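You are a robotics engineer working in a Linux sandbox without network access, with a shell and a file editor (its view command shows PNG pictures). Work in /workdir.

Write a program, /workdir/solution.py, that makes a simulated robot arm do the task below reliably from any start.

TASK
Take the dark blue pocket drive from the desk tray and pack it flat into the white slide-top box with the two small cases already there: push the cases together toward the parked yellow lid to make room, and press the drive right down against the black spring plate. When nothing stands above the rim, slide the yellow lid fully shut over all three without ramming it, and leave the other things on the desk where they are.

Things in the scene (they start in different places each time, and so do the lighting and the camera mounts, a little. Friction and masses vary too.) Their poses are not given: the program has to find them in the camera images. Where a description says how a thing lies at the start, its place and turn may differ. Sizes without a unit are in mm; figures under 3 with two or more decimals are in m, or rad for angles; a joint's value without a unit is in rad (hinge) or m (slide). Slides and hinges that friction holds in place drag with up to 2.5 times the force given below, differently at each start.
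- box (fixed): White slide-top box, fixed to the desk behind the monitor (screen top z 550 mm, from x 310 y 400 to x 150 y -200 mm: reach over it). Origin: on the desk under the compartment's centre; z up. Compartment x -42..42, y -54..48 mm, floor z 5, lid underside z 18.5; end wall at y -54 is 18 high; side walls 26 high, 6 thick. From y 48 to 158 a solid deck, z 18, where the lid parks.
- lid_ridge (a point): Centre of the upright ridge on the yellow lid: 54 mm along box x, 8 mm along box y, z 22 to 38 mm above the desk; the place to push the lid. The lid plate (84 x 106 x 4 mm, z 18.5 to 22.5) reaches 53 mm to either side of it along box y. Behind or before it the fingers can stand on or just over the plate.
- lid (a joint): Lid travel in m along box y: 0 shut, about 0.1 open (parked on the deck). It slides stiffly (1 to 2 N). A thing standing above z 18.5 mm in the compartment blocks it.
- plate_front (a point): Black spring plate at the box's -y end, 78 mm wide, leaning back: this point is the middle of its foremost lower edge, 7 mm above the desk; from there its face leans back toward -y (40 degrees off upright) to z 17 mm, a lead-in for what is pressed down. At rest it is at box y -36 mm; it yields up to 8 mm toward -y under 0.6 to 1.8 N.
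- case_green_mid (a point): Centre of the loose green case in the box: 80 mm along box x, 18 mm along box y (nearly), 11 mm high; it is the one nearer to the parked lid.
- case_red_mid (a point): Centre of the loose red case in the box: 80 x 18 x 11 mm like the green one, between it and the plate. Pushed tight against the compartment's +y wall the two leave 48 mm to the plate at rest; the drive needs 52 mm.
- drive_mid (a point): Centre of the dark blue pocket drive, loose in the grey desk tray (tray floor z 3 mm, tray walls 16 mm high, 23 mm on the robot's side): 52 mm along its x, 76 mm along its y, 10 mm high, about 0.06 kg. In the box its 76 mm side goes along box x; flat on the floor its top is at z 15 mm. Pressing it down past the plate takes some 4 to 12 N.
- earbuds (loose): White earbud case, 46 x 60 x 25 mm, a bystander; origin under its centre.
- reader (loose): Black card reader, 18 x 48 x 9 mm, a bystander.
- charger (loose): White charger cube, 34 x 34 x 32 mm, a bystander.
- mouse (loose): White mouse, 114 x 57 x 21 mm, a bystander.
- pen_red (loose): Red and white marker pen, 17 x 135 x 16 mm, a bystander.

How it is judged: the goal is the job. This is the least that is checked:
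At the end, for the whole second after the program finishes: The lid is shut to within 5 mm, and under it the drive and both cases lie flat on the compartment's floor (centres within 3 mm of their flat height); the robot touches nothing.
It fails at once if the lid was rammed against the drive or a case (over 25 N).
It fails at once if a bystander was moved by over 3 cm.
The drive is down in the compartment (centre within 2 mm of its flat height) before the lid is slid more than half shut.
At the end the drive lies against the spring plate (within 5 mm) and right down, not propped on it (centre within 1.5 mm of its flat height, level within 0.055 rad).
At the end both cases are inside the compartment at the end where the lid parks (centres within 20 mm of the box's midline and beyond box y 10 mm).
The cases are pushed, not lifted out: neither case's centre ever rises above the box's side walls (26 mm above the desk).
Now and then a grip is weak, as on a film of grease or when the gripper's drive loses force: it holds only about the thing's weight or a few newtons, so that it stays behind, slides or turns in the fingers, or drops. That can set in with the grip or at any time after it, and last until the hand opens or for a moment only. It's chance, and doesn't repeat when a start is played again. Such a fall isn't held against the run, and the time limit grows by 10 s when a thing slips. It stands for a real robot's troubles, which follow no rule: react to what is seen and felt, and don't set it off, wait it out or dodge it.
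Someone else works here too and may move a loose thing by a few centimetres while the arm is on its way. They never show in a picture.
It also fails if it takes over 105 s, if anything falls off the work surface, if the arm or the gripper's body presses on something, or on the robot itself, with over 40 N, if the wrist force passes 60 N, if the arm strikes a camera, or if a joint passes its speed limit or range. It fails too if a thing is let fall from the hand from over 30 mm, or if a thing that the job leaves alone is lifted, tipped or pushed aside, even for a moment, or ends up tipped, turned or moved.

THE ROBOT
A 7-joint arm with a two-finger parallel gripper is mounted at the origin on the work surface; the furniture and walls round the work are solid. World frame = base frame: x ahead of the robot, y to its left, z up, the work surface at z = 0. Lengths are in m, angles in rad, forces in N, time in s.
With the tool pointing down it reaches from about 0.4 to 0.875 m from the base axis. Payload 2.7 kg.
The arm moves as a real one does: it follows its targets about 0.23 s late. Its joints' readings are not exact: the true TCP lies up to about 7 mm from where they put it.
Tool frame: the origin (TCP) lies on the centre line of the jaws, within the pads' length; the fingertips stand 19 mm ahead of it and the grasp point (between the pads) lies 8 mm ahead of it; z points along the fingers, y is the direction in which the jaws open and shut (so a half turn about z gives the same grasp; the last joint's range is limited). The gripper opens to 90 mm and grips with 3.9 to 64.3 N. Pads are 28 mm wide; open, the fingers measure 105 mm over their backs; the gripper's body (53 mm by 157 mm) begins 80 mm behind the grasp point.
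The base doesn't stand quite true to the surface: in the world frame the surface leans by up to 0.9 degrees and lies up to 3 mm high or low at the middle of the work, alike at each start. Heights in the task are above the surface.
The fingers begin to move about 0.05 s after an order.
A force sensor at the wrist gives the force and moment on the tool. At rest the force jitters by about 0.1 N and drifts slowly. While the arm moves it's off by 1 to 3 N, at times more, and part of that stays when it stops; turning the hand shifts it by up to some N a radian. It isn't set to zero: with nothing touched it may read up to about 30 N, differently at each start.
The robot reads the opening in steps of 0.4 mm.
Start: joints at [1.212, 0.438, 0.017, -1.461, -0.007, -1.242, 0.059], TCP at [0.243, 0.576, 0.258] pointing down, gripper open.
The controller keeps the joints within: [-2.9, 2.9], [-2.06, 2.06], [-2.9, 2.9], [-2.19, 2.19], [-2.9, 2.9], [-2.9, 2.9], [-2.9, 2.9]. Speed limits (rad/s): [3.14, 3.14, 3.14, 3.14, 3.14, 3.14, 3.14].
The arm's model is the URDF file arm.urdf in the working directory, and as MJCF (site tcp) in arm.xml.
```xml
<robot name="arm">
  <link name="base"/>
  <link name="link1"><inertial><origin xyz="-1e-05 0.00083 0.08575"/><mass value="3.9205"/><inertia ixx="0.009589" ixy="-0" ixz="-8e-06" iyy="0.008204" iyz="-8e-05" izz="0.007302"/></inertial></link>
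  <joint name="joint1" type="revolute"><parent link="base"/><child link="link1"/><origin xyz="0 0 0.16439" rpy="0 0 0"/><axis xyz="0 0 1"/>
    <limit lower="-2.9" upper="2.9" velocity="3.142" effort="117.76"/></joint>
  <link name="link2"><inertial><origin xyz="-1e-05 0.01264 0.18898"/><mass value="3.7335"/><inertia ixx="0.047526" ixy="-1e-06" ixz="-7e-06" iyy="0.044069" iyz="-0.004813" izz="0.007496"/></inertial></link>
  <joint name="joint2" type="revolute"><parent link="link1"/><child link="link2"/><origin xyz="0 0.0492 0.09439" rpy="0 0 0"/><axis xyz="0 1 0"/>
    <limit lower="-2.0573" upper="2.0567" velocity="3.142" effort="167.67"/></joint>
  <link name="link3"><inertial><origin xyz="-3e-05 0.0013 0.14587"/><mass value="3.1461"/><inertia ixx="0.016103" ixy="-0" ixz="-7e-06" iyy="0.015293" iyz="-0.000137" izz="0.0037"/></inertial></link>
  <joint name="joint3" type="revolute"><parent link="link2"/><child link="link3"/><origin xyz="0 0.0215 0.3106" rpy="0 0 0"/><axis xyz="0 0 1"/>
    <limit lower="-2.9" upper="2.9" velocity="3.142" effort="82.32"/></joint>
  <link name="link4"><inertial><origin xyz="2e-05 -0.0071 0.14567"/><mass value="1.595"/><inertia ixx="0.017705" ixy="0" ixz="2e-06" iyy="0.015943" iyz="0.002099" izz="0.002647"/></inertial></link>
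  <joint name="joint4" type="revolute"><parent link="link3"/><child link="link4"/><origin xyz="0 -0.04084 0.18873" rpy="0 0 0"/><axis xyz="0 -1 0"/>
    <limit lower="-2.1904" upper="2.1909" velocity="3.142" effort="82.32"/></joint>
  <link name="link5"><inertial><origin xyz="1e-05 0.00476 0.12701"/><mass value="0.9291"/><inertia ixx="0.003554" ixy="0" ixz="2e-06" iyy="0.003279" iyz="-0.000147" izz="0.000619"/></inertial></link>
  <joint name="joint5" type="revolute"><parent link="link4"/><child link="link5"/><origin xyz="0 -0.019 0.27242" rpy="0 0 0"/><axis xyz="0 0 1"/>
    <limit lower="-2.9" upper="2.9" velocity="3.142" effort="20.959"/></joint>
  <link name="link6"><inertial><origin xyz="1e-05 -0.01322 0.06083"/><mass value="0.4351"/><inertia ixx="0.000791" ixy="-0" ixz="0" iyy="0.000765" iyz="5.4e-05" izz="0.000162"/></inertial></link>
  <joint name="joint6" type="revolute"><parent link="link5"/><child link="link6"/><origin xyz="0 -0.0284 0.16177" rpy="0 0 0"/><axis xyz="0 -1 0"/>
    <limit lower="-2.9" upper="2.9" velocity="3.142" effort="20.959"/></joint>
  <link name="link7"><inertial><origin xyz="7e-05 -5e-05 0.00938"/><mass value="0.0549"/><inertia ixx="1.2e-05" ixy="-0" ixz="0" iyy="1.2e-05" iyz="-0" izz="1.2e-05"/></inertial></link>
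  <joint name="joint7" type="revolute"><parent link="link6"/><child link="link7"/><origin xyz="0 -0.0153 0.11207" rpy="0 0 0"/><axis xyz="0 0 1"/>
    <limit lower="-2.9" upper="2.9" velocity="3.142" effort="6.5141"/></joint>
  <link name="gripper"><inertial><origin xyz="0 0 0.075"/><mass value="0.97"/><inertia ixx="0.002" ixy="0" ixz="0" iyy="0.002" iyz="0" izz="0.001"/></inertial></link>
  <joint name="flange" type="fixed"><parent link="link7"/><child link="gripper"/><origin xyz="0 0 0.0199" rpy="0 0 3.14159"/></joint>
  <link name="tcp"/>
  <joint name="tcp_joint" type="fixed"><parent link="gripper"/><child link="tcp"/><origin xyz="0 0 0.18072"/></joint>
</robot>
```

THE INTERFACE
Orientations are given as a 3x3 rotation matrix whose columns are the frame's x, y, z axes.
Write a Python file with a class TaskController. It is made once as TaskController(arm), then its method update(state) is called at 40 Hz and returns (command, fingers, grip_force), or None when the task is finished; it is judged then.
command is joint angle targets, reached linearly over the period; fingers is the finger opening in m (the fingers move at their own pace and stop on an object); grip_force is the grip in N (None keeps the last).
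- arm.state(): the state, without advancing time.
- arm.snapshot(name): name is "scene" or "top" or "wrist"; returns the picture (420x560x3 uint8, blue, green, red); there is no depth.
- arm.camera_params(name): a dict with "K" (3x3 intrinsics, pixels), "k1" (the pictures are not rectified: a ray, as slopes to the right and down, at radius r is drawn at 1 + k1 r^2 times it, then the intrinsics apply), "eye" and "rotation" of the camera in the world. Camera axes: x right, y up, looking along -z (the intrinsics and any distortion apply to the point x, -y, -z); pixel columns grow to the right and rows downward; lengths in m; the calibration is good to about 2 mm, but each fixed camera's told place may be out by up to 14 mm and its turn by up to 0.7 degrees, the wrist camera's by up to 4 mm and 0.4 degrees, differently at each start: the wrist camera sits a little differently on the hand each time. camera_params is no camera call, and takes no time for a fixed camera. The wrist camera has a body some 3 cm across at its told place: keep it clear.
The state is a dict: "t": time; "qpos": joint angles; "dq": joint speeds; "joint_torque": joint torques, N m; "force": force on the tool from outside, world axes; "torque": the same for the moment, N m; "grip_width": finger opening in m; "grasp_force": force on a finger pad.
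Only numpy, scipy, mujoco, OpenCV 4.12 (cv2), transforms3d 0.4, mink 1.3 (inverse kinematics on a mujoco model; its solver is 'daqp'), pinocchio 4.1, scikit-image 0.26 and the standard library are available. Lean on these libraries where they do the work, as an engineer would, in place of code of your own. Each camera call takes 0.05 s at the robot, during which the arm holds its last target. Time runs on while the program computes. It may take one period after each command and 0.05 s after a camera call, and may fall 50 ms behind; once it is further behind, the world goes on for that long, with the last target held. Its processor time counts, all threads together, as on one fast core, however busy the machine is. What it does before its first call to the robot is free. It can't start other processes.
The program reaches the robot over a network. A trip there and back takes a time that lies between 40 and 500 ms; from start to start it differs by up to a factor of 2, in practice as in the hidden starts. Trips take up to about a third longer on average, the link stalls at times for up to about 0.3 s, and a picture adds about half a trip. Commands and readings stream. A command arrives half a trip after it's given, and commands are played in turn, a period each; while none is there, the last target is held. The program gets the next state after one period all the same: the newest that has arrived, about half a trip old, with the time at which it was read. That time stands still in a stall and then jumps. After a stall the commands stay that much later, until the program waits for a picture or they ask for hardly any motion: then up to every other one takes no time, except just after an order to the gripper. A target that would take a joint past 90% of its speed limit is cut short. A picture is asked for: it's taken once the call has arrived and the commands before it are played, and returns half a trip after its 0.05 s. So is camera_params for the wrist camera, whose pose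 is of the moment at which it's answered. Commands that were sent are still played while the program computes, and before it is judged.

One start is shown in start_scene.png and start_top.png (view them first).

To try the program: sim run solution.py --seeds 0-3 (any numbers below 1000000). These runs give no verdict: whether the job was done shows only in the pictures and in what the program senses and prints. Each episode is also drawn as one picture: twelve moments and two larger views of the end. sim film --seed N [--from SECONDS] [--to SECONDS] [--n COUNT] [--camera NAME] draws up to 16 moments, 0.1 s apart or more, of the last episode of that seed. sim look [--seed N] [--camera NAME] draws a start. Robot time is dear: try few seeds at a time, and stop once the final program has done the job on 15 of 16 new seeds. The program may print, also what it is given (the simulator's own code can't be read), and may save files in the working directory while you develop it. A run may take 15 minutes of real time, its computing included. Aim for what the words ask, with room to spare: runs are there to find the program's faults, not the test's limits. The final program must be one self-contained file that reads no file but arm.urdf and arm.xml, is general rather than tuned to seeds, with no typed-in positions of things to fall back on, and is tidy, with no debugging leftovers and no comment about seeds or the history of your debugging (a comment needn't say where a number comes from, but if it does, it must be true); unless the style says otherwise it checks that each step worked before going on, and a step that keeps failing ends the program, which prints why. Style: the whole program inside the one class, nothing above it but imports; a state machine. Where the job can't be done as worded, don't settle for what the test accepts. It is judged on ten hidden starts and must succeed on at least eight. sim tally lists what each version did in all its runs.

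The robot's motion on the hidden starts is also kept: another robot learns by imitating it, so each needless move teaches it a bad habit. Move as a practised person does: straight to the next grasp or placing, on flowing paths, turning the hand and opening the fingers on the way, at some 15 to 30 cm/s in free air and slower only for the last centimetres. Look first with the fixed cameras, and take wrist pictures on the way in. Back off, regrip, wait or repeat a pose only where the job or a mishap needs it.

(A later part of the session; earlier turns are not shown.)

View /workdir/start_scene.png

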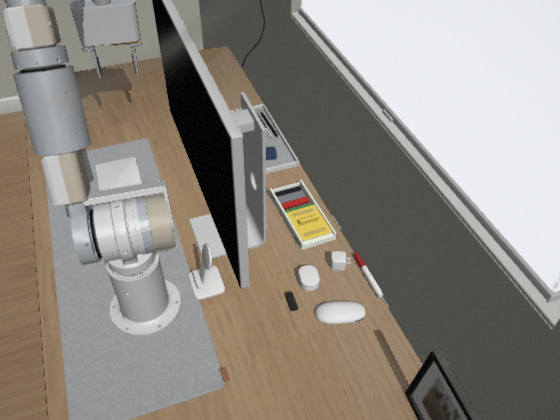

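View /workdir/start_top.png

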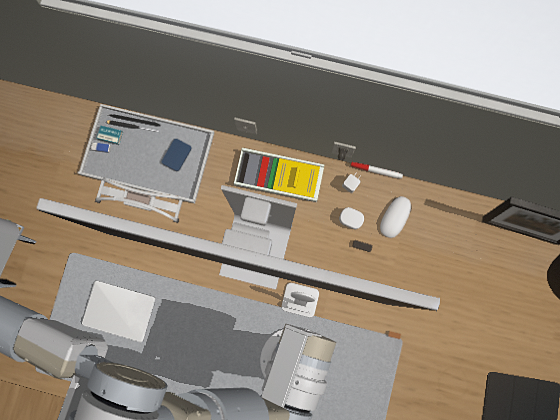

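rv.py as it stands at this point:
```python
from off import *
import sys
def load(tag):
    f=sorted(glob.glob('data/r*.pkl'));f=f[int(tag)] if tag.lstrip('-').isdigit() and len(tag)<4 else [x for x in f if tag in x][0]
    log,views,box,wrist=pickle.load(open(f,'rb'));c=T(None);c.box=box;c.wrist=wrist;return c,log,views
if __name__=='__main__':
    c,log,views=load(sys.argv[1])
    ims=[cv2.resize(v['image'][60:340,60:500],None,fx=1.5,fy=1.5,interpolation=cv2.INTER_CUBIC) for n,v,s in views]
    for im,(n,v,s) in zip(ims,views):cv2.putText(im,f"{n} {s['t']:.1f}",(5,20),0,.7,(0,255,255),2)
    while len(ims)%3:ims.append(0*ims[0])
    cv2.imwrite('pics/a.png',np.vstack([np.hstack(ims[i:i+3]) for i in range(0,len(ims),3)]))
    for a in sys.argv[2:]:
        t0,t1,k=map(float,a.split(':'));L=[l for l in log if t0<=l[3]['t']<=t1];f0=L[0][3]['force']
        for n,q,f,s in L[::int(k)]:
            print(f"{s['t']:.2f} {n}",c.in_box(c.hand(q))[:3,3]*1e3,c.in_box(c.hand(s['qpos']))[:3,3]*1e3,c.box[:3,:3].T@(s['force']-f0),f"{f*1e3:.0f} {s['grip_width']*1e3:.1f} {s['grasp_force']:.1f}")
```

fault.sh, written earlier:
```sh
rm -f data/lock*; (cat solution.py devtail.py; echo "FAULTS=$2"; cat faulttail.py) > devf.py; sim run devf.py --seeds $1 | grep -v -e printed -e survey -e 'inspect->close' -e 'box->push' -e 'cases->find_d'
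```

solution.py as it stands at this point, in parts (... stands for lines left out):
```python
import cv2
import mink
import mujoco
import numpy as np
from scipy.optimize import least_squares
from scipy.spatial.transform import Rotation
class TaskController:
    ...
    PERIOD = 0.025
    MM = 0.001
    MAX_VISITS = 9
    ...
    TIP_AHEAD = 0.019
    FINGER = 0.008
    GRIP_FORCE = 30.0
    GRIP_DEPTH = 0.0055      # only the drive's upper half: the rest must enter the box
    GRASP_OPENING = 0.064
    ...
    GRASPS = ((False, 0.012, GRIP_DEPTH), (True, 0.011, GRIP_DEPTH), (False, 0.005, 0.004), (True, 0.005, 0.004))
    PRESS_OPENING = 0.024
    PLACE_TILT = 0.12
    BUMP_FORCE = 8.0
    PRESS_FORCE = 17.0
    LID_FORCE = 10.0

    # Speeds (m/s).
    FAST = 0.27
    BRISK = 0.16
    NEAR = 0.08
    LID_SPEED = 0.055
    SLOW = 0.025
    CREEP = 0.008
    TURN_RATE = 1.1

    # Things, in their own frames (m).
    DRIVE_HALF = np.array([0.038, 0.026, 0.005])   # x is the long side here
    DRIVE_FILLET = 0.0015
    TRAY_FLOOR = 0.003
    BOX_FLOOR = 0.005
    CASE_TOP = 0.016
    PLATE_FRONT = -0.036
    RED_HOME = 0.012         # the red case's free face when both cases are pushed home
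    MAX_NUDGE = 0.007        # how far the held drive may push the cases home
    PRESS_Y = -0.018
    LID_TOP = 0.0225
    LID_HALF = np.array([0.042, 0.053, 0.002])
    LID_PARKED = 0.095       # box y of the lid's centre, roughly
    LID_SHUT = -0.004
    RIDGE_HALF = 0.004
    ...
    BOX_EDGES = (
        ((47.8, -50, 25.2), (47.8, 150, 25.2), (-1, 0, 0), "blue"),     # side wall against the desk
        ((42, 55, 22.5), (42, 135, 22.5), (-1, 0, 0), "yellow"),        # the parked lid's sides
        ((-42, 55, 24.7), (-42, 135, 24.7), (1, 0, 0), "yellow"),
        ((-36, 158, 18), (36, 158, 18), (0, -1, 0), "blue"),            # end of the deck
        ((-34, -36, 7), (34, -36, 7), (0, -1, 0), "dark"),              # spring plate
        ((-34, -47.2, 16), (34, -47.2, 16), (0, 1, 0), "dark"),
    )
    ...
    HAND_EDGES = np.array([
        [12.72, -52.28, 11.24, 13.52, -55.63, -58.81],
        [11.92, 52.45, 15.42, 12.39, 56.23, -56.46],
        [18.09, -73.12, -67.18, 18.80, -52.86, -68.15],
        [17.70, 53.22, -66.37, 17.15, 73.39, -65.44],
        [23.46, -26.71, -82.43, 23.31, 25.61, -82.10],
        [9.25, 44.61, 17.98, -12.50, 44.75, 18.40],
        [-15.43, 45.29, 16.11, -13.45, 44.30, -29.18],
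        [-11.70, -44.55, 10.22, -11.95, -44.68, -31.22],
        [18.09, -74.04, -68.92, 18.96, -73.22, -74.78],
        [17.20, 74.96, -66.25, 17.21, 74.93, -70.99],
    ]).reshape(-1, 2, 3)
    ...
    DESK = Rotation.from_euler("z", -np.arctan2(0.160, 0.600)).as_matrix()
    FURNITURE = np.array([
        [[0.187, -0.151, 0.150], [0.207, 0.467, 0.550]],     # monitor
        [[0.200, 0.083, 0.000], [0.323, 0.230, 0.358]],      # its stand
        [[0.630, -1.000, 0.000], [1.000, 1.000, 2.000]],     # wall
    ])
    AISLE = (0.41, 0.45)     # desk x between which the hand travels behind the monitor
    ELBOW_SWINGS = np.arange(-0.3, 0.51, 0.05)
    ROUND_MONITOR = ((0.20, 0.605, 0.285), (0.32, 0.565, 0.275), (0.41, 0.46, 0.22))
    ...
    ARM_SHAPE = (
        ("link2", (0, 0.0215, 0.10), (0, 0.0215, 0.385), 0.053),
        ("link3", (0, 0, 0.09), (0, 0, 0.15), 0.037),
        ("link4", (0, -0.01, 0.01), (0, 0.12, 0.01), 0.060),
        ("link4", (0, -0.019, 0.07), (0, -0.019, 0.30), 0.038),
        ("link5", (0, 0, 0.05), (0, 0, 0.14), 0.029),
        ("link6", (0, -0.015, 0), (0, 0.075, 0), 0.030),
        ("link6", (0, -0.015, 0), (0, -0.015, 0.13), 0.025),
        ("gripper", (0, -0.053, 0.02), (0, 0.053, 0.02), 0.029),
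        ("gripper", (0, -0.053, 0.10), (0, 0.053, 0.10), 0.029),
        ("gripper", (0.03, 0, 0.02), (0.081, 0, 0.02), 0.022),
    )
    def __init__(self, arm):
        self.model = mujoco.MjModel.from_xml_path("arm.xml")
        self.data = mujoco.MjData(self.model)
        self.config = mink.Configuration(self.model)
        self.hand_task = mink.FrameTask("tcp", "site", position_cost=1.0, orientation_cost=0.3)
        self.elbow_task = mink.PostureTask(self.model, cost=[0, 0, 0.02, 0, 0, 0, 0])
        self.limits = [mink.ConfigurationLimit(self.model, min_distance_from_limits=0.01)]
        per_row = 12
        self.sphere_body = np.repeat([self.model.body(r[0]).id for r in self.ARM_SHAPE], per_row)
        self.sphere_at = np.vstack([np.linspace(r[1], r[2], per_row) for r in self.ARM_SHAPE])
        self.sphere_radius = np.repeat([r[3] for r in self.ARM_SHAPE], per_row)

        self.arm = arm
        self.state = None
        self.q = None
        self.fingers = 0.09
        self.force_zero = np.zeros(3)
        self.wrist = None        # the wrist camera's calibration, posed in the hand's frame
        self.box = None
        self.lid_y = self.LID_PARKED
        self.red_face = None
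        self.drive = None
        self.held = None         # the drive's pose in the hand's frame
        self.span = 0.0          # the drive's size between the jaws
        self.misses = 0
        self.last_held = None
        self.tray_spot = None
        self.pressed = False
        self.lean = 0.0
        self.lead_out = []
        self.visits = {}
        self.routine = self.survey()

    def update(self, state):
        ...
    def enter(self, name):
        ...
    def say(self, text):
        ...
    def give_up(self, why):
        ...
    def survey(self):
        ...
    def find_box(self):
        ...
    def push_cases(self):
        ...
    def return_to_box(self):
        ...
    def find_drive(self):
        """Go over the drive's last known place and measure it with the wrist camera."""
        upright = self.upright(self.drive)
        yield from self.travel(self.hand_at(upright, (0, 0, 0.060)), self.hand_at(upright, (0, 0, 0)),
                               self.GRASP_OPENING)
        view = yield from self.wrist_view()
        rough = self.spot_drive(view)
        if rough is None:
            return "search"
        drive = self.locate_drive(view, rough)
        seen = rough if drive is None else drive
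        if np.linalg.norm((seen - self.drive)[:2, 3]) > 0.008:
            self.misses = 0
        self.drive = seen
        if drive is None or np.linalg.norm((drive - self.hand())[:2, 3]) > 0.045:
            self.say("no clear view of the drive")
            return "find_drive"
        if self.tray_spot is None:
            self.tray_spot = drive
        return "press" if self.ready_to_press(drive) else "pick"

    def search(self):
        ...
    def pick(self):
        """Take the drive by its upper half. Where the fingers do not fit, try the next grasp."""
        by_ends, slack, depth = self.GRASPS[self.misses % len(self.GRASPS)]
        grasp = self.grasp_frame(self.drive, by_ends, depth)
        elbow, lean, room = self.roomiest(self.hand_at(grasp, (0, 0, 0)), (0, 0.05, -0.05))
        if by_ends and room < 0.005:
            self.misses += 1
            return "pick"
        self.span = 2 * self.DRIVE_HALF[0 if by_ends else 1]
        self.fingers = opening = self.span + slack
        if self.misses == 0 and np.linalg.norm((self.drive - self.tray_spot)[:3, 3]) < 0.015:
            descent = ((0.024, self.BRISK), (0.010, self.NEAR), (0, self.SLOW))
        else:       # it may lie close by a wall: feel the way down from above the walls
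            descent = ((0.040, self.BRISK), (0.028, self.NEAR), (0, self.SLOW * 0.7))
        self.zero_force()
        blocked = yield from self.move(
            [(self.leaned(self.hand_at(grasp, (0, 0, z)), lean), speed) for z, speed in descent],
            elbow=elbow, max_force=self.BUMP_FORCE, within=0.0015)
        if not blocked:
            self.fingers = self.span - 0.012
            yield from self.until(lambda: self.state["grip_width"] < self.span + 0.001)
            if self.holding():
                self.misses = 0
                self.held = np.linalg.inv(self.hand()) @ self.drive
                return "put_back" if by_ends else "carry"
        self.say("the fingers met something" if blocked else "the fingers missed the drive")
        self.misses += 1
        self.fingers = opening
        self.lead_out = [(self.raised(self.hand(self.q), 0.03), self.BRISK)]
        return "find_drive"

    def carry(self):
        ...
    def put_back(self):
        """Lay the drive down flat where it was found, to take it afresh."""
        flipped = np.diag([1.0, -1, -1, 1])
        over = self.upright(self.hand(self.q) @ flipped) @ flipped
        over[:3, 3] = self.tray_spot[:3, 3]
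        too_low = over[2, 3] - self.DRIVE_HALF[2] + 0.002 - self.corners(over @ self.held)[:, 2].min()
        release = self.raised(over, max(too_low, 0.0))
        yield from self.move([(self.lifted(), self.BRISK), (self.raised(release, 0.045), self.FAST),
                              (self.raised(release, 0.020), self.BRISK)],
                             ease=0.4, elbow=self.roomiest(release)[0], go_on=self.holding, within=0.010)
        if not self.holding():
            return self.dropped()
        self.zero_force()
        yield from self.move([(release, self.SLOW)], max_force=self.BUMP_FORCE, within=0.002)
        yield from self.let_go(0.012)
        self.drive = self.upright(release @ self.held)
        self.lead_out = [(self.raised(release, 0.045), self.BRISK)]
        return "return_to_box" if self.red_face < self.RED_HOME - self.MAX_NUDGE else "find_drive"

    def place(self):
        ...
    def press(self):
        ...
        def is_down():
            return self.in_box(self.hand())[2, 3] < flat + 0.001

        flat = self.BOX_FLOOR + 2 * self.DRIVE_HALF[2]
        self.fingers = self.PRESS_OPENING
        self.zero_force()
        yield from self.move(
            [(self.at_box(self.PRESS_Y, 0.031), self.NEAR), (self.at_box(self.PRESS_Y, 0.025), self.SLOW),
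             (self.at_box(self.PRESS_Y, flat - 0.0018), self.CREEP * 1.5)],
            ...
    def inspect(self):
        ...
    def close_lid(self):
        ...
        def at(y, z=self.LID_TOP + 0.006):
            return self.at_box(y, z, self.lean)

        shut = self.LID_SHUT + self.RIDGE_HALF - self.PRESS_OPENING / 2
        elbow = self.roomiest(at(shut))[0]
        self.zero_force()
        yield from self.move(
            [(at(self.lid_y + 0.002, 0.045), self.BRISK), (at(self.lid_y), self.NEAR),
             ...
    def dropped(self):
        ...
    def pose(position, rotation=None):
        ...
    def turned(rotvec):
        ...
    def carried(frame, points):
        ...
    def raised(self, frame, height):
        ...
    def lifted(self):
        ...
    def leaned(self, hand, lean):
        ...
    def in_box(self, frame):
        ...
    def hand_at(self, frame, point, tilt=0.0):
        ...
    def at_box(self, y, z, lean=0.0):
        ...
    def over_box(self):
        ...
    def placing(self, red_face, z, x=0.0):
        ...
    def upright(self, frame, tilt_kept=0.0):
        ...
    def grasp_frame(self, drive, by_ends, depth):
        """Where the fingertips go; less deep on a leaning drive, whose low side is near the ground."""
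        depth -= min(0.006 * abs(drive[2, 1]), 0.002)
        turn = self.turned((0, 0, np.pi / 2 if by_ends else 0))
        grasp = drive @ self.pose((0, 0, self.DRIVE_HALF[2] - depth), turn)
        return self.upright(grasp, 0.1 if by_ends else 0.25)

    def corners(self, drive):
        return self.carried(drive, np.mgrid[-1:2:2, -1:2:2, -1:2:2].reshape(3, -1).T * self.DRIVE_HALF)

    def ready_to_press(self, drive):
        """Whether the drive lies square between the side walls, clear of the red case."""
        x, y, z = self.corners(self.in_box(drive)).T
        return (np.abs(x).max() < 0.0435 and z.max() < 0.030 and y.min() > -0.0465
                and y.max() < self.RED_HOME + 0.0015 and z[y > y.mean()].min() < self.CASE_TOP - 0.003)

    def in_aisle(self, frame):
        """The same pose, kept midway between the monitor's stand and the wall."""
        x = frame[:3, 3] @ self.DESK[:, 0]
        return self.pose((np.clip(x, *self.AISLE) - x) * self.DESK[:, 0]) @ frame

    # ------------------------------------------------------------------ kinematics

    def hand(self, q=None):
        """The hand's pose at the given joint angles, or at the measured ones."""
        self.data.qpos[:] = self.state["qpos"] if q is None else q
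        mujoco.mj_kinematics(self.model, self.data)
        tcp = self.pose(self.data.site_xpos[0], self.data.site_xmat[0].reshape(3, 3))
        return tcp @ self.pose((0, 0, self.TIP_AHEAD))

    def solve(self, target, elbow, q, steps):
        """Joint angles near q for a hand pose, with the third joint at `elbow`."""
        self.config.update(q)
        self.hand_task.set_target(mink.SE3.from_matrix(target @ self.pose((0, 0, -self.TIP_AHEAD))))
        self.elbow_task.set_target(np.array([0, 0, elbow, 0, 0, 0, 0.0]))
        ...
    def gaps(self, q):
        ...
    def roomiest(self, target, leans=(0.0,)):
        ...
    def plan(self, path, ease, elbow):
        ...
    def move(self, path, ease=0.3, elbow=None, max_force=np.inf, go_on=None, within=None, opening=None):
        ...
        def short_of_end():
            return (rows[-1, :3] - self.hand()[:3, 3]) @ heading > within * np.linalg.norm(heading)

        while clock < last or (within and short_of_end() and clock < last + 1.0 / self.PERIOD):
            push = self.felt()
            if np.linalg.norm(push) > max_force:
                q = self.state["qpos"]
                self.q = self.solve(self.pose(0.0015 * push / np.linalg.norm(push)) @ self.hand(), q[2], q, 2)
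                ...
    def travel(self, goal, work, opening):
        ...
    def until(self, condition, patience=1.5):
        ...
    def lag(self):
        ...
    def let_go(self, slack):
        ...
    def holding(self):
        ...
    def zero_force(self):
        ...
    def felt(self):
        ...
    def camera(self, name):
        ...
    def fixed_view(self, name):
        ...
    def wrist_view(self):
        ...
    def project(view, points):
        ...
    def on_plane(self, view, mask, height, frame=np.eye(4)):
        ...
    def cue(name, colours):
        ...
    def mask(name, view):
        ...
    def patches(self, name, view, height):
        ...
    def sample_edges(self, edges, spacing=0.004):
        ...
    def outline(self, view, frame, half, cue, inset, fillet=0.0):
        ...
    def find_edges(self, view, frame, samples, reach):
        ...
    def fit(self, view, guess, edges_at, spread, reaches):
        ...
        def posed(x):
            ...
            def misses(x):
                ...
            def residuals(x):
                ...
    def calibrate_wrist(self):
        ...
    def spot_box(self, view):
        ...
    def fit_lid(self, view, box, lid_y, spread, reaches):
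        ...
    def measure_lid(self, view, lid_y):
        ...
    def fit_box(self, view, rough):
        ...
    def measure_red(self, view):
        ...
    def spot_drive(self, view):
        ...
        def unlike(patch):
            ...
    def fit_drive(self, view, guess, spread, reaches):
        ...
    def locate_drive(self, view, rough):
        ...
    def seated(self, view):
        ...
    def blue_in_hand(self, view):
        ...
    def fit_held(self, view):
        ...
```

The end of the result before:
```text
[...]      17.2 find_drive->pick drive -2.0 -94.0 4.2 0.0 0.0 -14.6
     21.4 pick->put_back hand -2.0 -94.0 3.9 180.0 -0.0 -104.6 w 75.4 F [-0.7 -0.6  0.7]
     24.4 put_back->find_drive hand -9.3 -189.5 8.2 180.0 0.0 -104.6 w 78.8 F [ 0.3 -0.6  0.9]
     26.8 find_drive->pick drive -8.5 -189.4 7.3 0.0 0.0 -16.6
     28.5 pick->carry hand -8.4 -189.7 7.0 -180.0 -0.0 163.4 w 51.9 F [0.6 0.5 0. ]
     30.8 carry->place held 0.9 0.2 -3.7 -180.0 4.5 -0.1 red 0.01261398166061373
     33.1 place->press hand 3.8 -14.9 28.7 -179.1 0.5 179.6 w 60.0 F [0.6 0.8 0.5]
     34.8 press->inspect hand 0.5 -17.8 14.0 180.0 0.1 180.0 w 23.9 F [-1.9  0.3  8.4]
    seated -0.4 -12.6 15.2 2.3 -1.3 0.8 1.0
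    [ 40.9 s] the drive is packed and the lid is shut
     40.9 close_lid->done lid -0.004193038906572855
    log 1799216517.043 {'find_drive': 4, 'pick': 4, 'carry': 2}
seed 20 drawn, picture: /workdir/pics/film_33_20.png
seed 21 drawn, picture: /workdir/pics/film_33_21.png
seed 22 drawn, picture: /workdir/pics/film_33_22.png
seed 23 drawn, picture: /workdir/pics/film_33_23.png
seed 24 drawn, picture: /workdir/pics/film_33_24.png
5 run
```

```bash
cd /workdir; sim film --seed 20 --from 26.8 --to 31.5 --n 12 --camera wrist; python rv.py 492.383
```

View /workdir/pics/a.png

```text
picture: /workdir/pics/part_0_20.png
```

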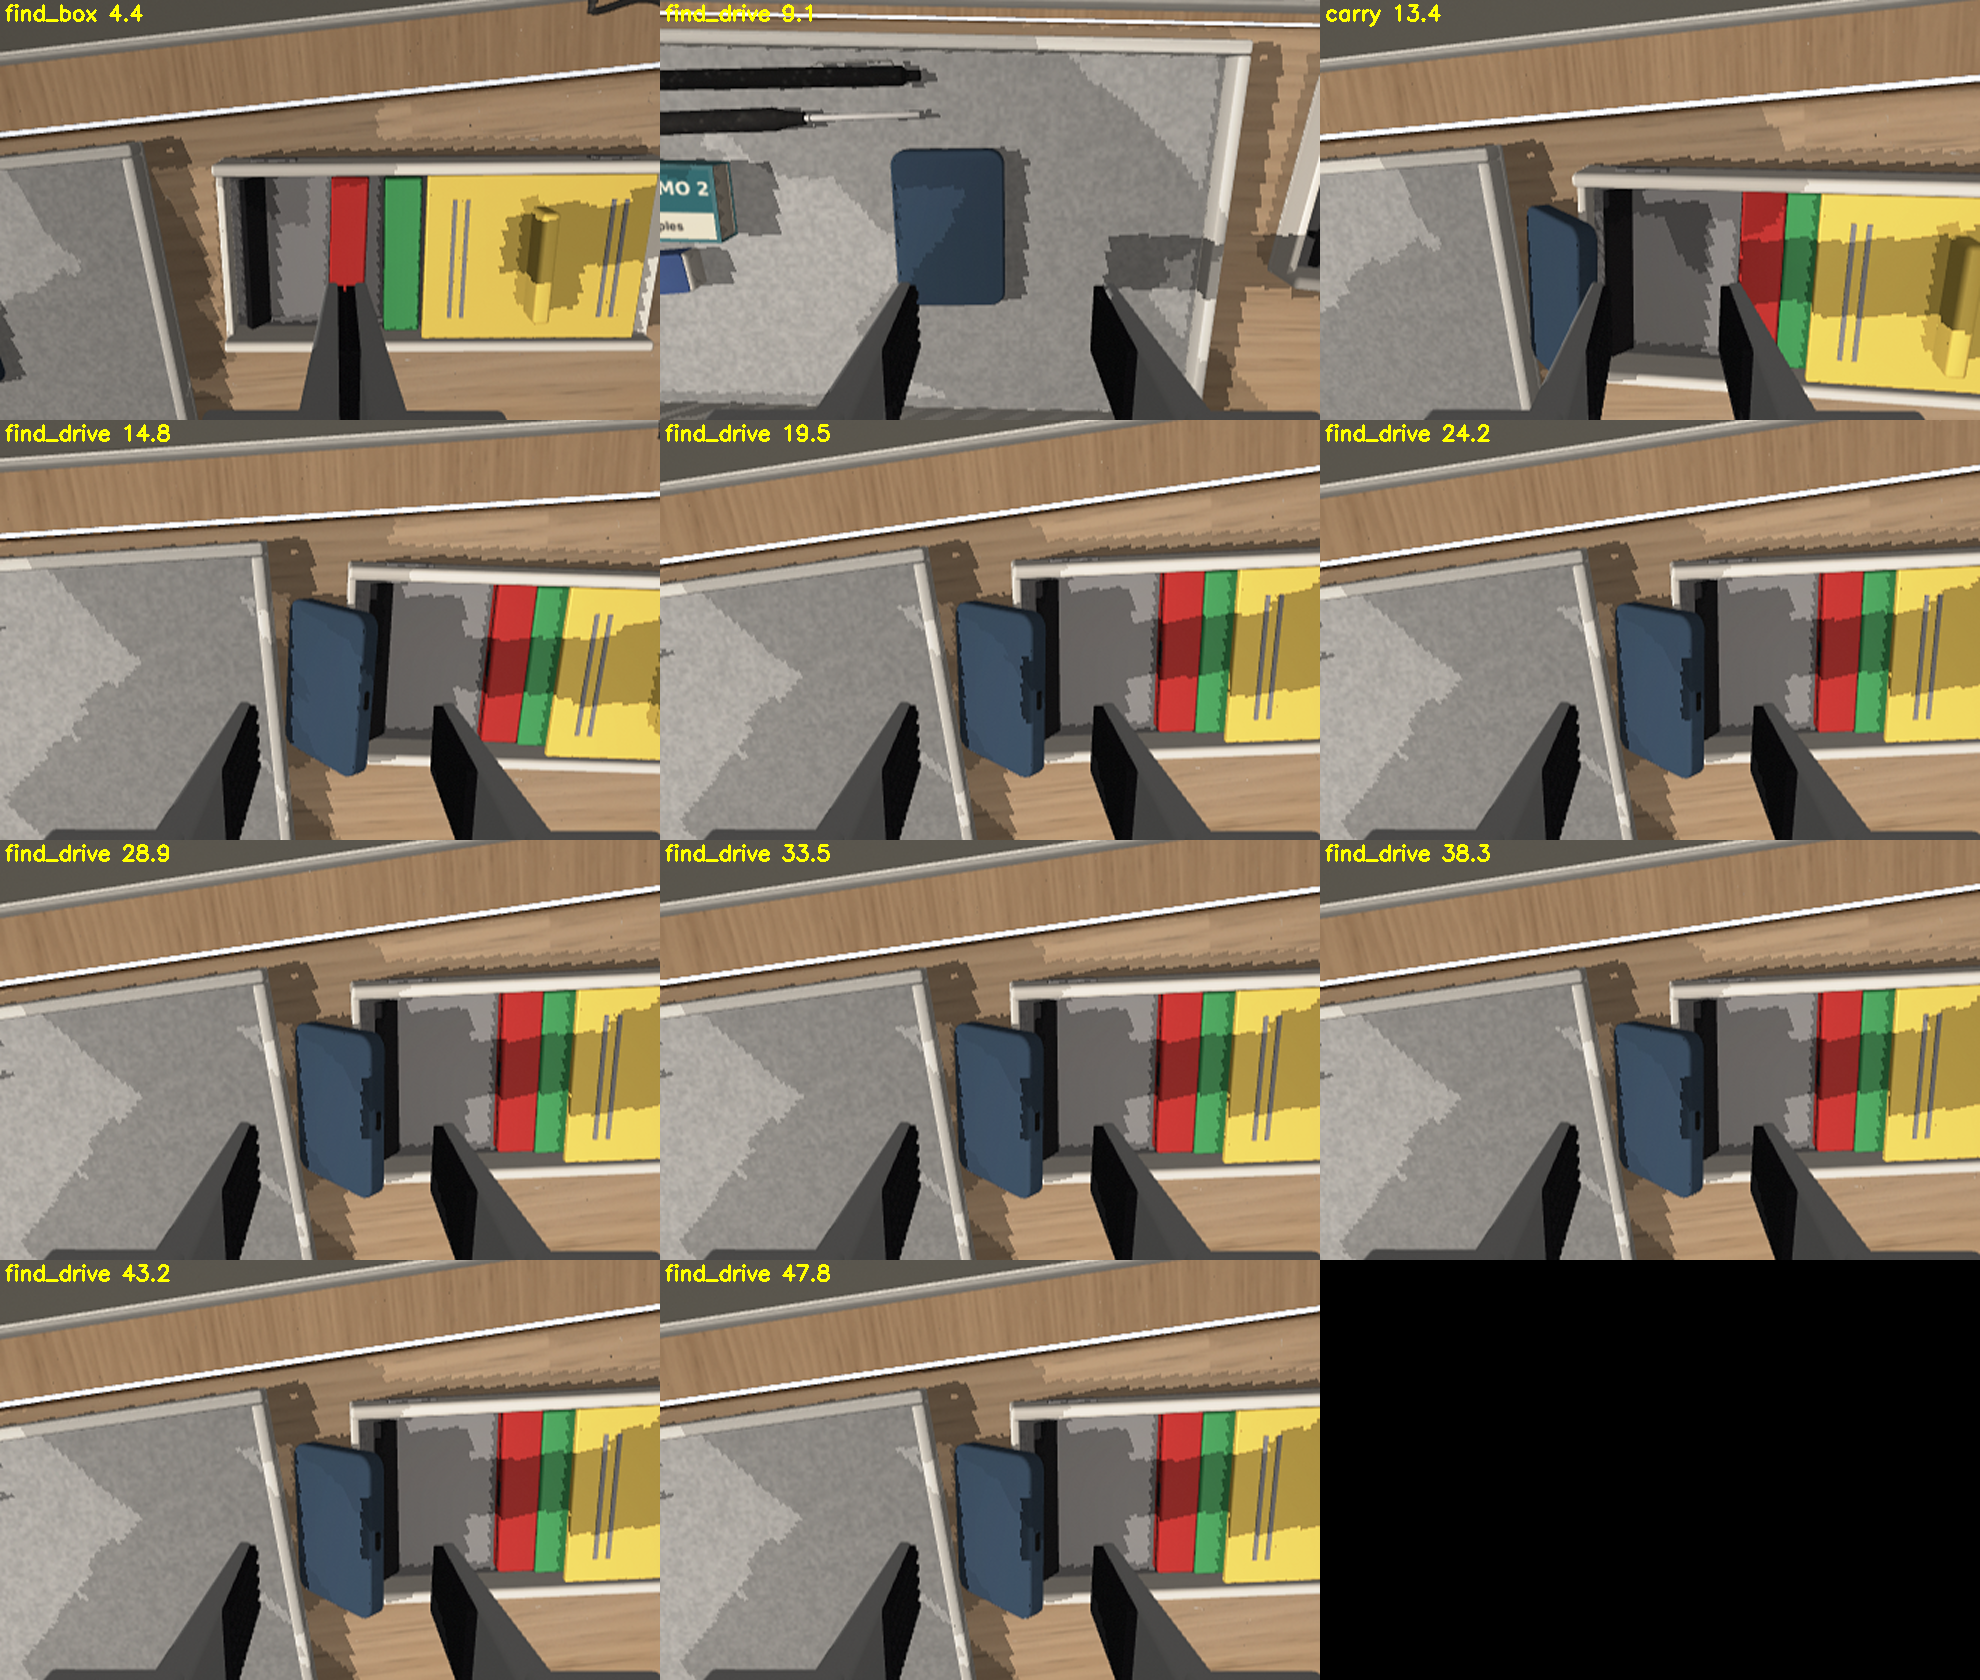

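View /workdir/pics/part_0_20.png

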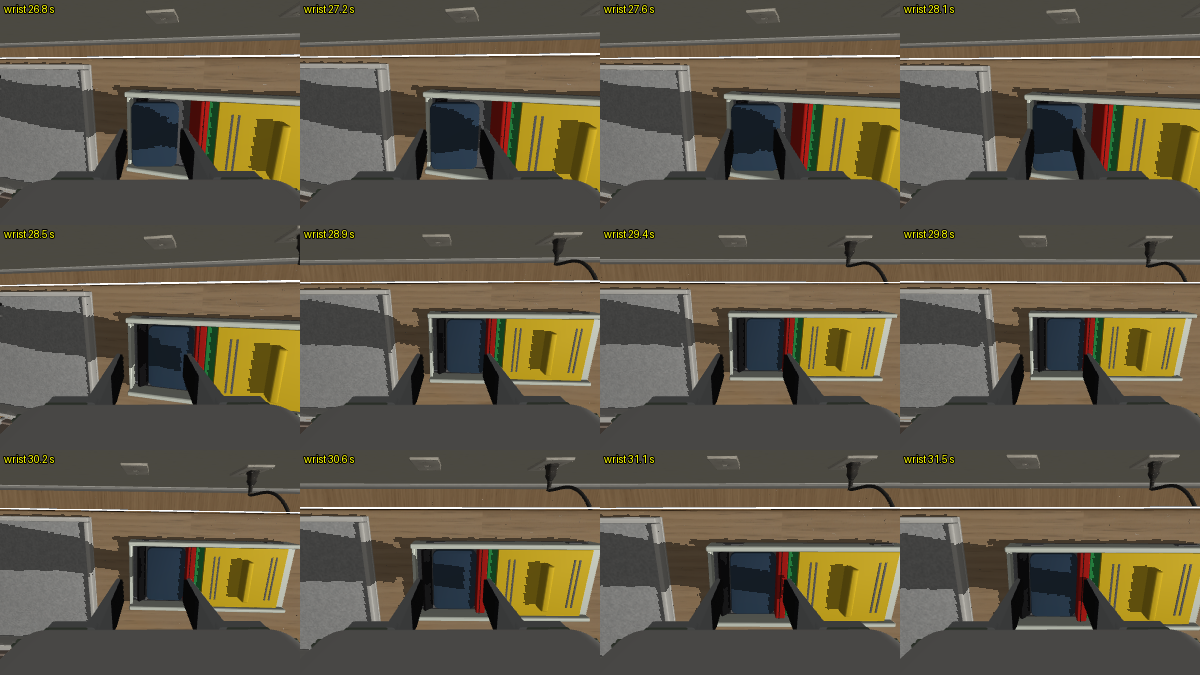

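```bash
cd /workdir; python - <<'E'
s=open('solution.py').read()
def R(a,b):
    global s
    assert s.count(a)==1,a
    s=s.replace(a,b)
R('''        return "press" if self.ready_to_press(drive) else "pick"
''','''
        x, y, z = self.corners(self.in_box(drive)).T
        if np.abs(x).max() > 0.0445 or z.min() > self.CASE_TOP - 0.003 or abs(y.mean() + 0.014) > 0.026:
            return "pick"
        on_red_case = z[y > y.mean()].min() > self.CASE_TOP - 0.003
        return "shove" if on_red_case or y.min() < -0.045 else "press"

    def shove(self):
        """Slide a drive that fell into the box off the end wall, or off the red case."""
        y = self.corners(self.in_box(self.drive))[:, 1]
        if y.min() < -0.045:
            start, end, z = y.min() - self.FINGER - 0.004, -0.041 - self.FINGER, 0.020
        else:
            start, end = y.max() + self.FINGER + 0.003, self.RED_HOME - 0.0015 + self.FINGER
            under_lid = start + self.FINGER > self.lid_y - self.LID_HALF[1] - 0.002
            z = self.LID_TOP + 0.0015 if under_lid else self.CASE_TOP + 0.003
        self.fingers = 0.0
        self.zero_force()
        yield from self.move([(self.at_box(start, 0.040), self.NEAR), (self.at_box(start, z), self.SLOW),
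                              (self.at_box(end, z), self.FEEL)], max_force=self.BUMP_FORCE, within=0.0007)
        self.lead_out = [(self.at_box(end + 0.004 * np.sign(start - end), 0.045), self.NEAR)]
        return "find_drive"
''')
i=s.index("\n    def ready_to_press");j=s.index("\n    def in_aisle")
s=s[:i]+s[j:]
R('''        by_ends, slack, depth = self.GRASPS[self.misses % len(self.GRASPS)]
        grasp = self.grasp_frame(self.drive, by_ends, depth)
        elbow, lean, room = self.roomiest(self.hand_at(grasp, (0, 0, 0)), (0, 0.05, -0.05))
        if by_ends and room < 0.005:
''','''        steep = abs(self.drive[2, 1]) > 0.33
        grasps = [grasp for grasp in self.GRASPS if grasp[0] or not steep]
        by_ends, slack, depth = grasps[self.misses % len(grasps)]
        for tilt_kept in (0.1, 0.0) if by_ends else (0.25, 0.1):
            grasp = self.upright(self.grasp_frame(self.drive, by_ends, depth), tilt_kept)
            elbow, lean, room = self.roomiest(self.hand_at(grasp, (0, 0, 0)), (0, 0.05, -0.05))
            if room > 0.004:
                break
        if by_ends and room < 0.004:
''')
R('''        grasp = drive @ self.pose((0, 0, self.DRIVE_HALF[2] - depth), turn)
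        return self.upright(grasp, 0.1 if by_ends else 0.25)
''','''        return drive @ self.pose((0, 0, self.DRIVE_HALF[2] - depth), turn)
''')
R('''        depth -= min(0.006 * abs(drive[2, 1]), 0.002)
''','''        depth -= 0.0 if by_ends else 0.004 * abs(drive[2, 1])
''')
R('''        else:       # it may lie close by a wall: feel the way down from above the walls
            descent = ((0.040, self.BRISK), (0.028, self.NEAR), (0, self.SLOW * 0.7))
''','''        else:       # it may lie close by a wall: feel the way down from above the walls
            walls = max(0.030 - self.in_box(grasp)[2, 3], 0.014)
            descent = ((walls + 0.015, self.BRISK), (walls, self.NEAR / 2), (0, self.FEEL))
''')
R("np.linalg.norm((self.drive - self.tray_spot)[:3, 3]) < 0.015","np.linalg.norm((self.drive - self.tray_spot)[:3, 3]) < 0.020")
R("    CREEP = 0.008\n","    FEEL = 0.012\n    CREEP = 0.008\n")
s=s.replace("self.CREEP * 1.5","self.FEEL")
R("0.0015 * push","0.003 * push")
R('''                self.misses = 0
                self.held =''','''                self.misses += abs(self.drive[2, 2]) < 0.98      # should this grasp fail too, try another
                self.held =''')
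R('''        self.drive = self.upright(release @ self.held)
''','''        self.drive = self.upright(release @ self.held)
        self.misses = 0
''')
R('''        if np.linalg.norm((seen - self.drive)[:2, 3]) > 0.008:
            self.misses = 0
        self.drive = seen
''','''        if self.tried is None or np.linalg.norm((seen - self.tried)[:2, 3]) > 0.008:
            self.misses = 0
        self.drive = seen
''')
R('''        self.drive = self.upright(release @ self.held)
        self.misses = 0
''','''        self.drive = self.upright(release @ self.held)
''')
R("        self.span = 2 * self.DRIVE","        self.tried = self.drive\n        self.span = 2 * self.DRIVE")
R("        self.misses = 0\n        self.last_held","        self.tried = None        # where the drive lay at the last grasp\n        self.misses = 0          # grasps that have failed there\n        self.last_held")
R("self.misses += abs(self.drive[2, 2]) < 0.98      # should this grasp fail too, try another","self.misses += int(self.drive[2, 2] < 0.98)    # a leaning drive may yet slip out")
open('solution.py','w').write(s)
E
sh fault.sh 23 "[('y',-.035)]" & sleep 8; sh fault.sh 20 "[('y',-.022)]"; wait
```

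```text
seed 20: ran (29.26 s, 0.06 s of it while the program computed)
  peaks (forces smoothed over 0.04 s; joint_speed as a share of its limit): {'wrist_N': 10.01, 'joint_speed': 0.27}; upsets: ['drive was moved 26 mm at 2.7 s']
    FAULT ('y', -0.022)
      9.0 find_drive->pick drive 57.5 -203.2 5.9 -0.0 0.0 12.9
     10.8 pick->carry hand 57.4 -203.3 5.5 -180.0 -0.0 -167.1 w 51.5 F [0.  0.2 0.6]
    [ 13.1 s] lost the drive
     13.1 carry->find_drive held -0.1 0.0 -0.3 -180.0 0.0 -180.0 red 0.012
     14.6 find_drive->shove drive 1.5 -26.4 15.8 -14.0 0.9 0.4
     17.8 shove->find_drive hand -0.0 -49.7 20.0 180.0 -0.0 -180.0 w 0.4 F [ 0.3 -0.1  0.3]
     19.3 find_drive->press drive 2.6 -14.2 11.3 -8.5 -0.5 0.1
     21.6 press->inspect hand 0.4 -17.9 14.0 180.0 0.1 180.0 w 23.9 F [-1.3  0.3  8.3]
    seated 1.1 -12.9 15.4 2.2 -1.3 0.9 1.0
    [ 27.9 s] the drive is packed and the lid is shut
     27.9 close_lid->done lid -0.004432706723978053
    log 1799216649.703 {'find_drive': 3}
seed 20 drawn, picture: /workdir/pics/film_35_20.png
1 run
seed 23: ran (39.75 s)
  peaks (forces smoothed over 0.04 s; joint_speed as a share of its limit): {'wrist_N': 12.19, 'joint_speed': 0.35}; upsets: ['drive was moved 27 mm at 2.5 s']
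    FAULT ('y', -0.035)
      9.0 find_drive->pick drive 42.0 -219.3 6.3 -0.0 0.0 7.1
     10.8 pick->carry hand 41.6 -219.9 6.3 -179.9 -0.1 -172.9 w 53.0 F [-0.1 -0.3  0.1]
    [ 13.3 s] lost the drive
     13.3 carry->find_drive held -0.5 0.5 -0.0 -179.9 0.0 180.0 red 0.012
     14.8 find_drive->pick drive 8.1 -64.1 27.2 37.6 3.1 -1.4
     18.5 pick->put_back hand 8.0 -63.8 26.9 179.5 5.7 -92.4 w 75.8 F [0.9 1.8 0.5]
     21.5 put_back->find_drive hand 41.0 -220.6 25.6 179.9 -0.2 -92.4 w 78.4 F [-0.4 -0.2  1.8]
     23.9 find_drive->pick drive 41.4 -223.5 6.9 0.0 0.0 -5.7
     25.7 pick->carry hand 41.4 -223.5 6.6 -180.0 -0.0 174.3 w 53.0 F [-1.1 -0.2  0.6]
     28.1 carry->place held -1.3 0.0 0.4 -180.0 1.0 -0.0 red 0.012261950892625264
     30.3 place->press hand 1.1 -13.9 29.0 -178.1 0.3 179.5 w 60.0 F [0.3 0.9 1.1]
     32.1 press->inspect hand 0.6 -17.7 14.2 179.9 0.1 -180.0 w 23.9 F [-1.4 -0.6  7. ]
    seated -0.7 -13.3 15.2 2.1 -0.7 0.6 1.0
    [ 38.4 s] the drive is packed and the lid is shut
     38.4 close_lid->done lid -0.004724696727873512
    log 1799216641.466 {'find_drive': 3, 'pick': 3, 'carry': 2}
seed 23 drawn, picture: /workdir/pics/film_34_23.png
1 run
```

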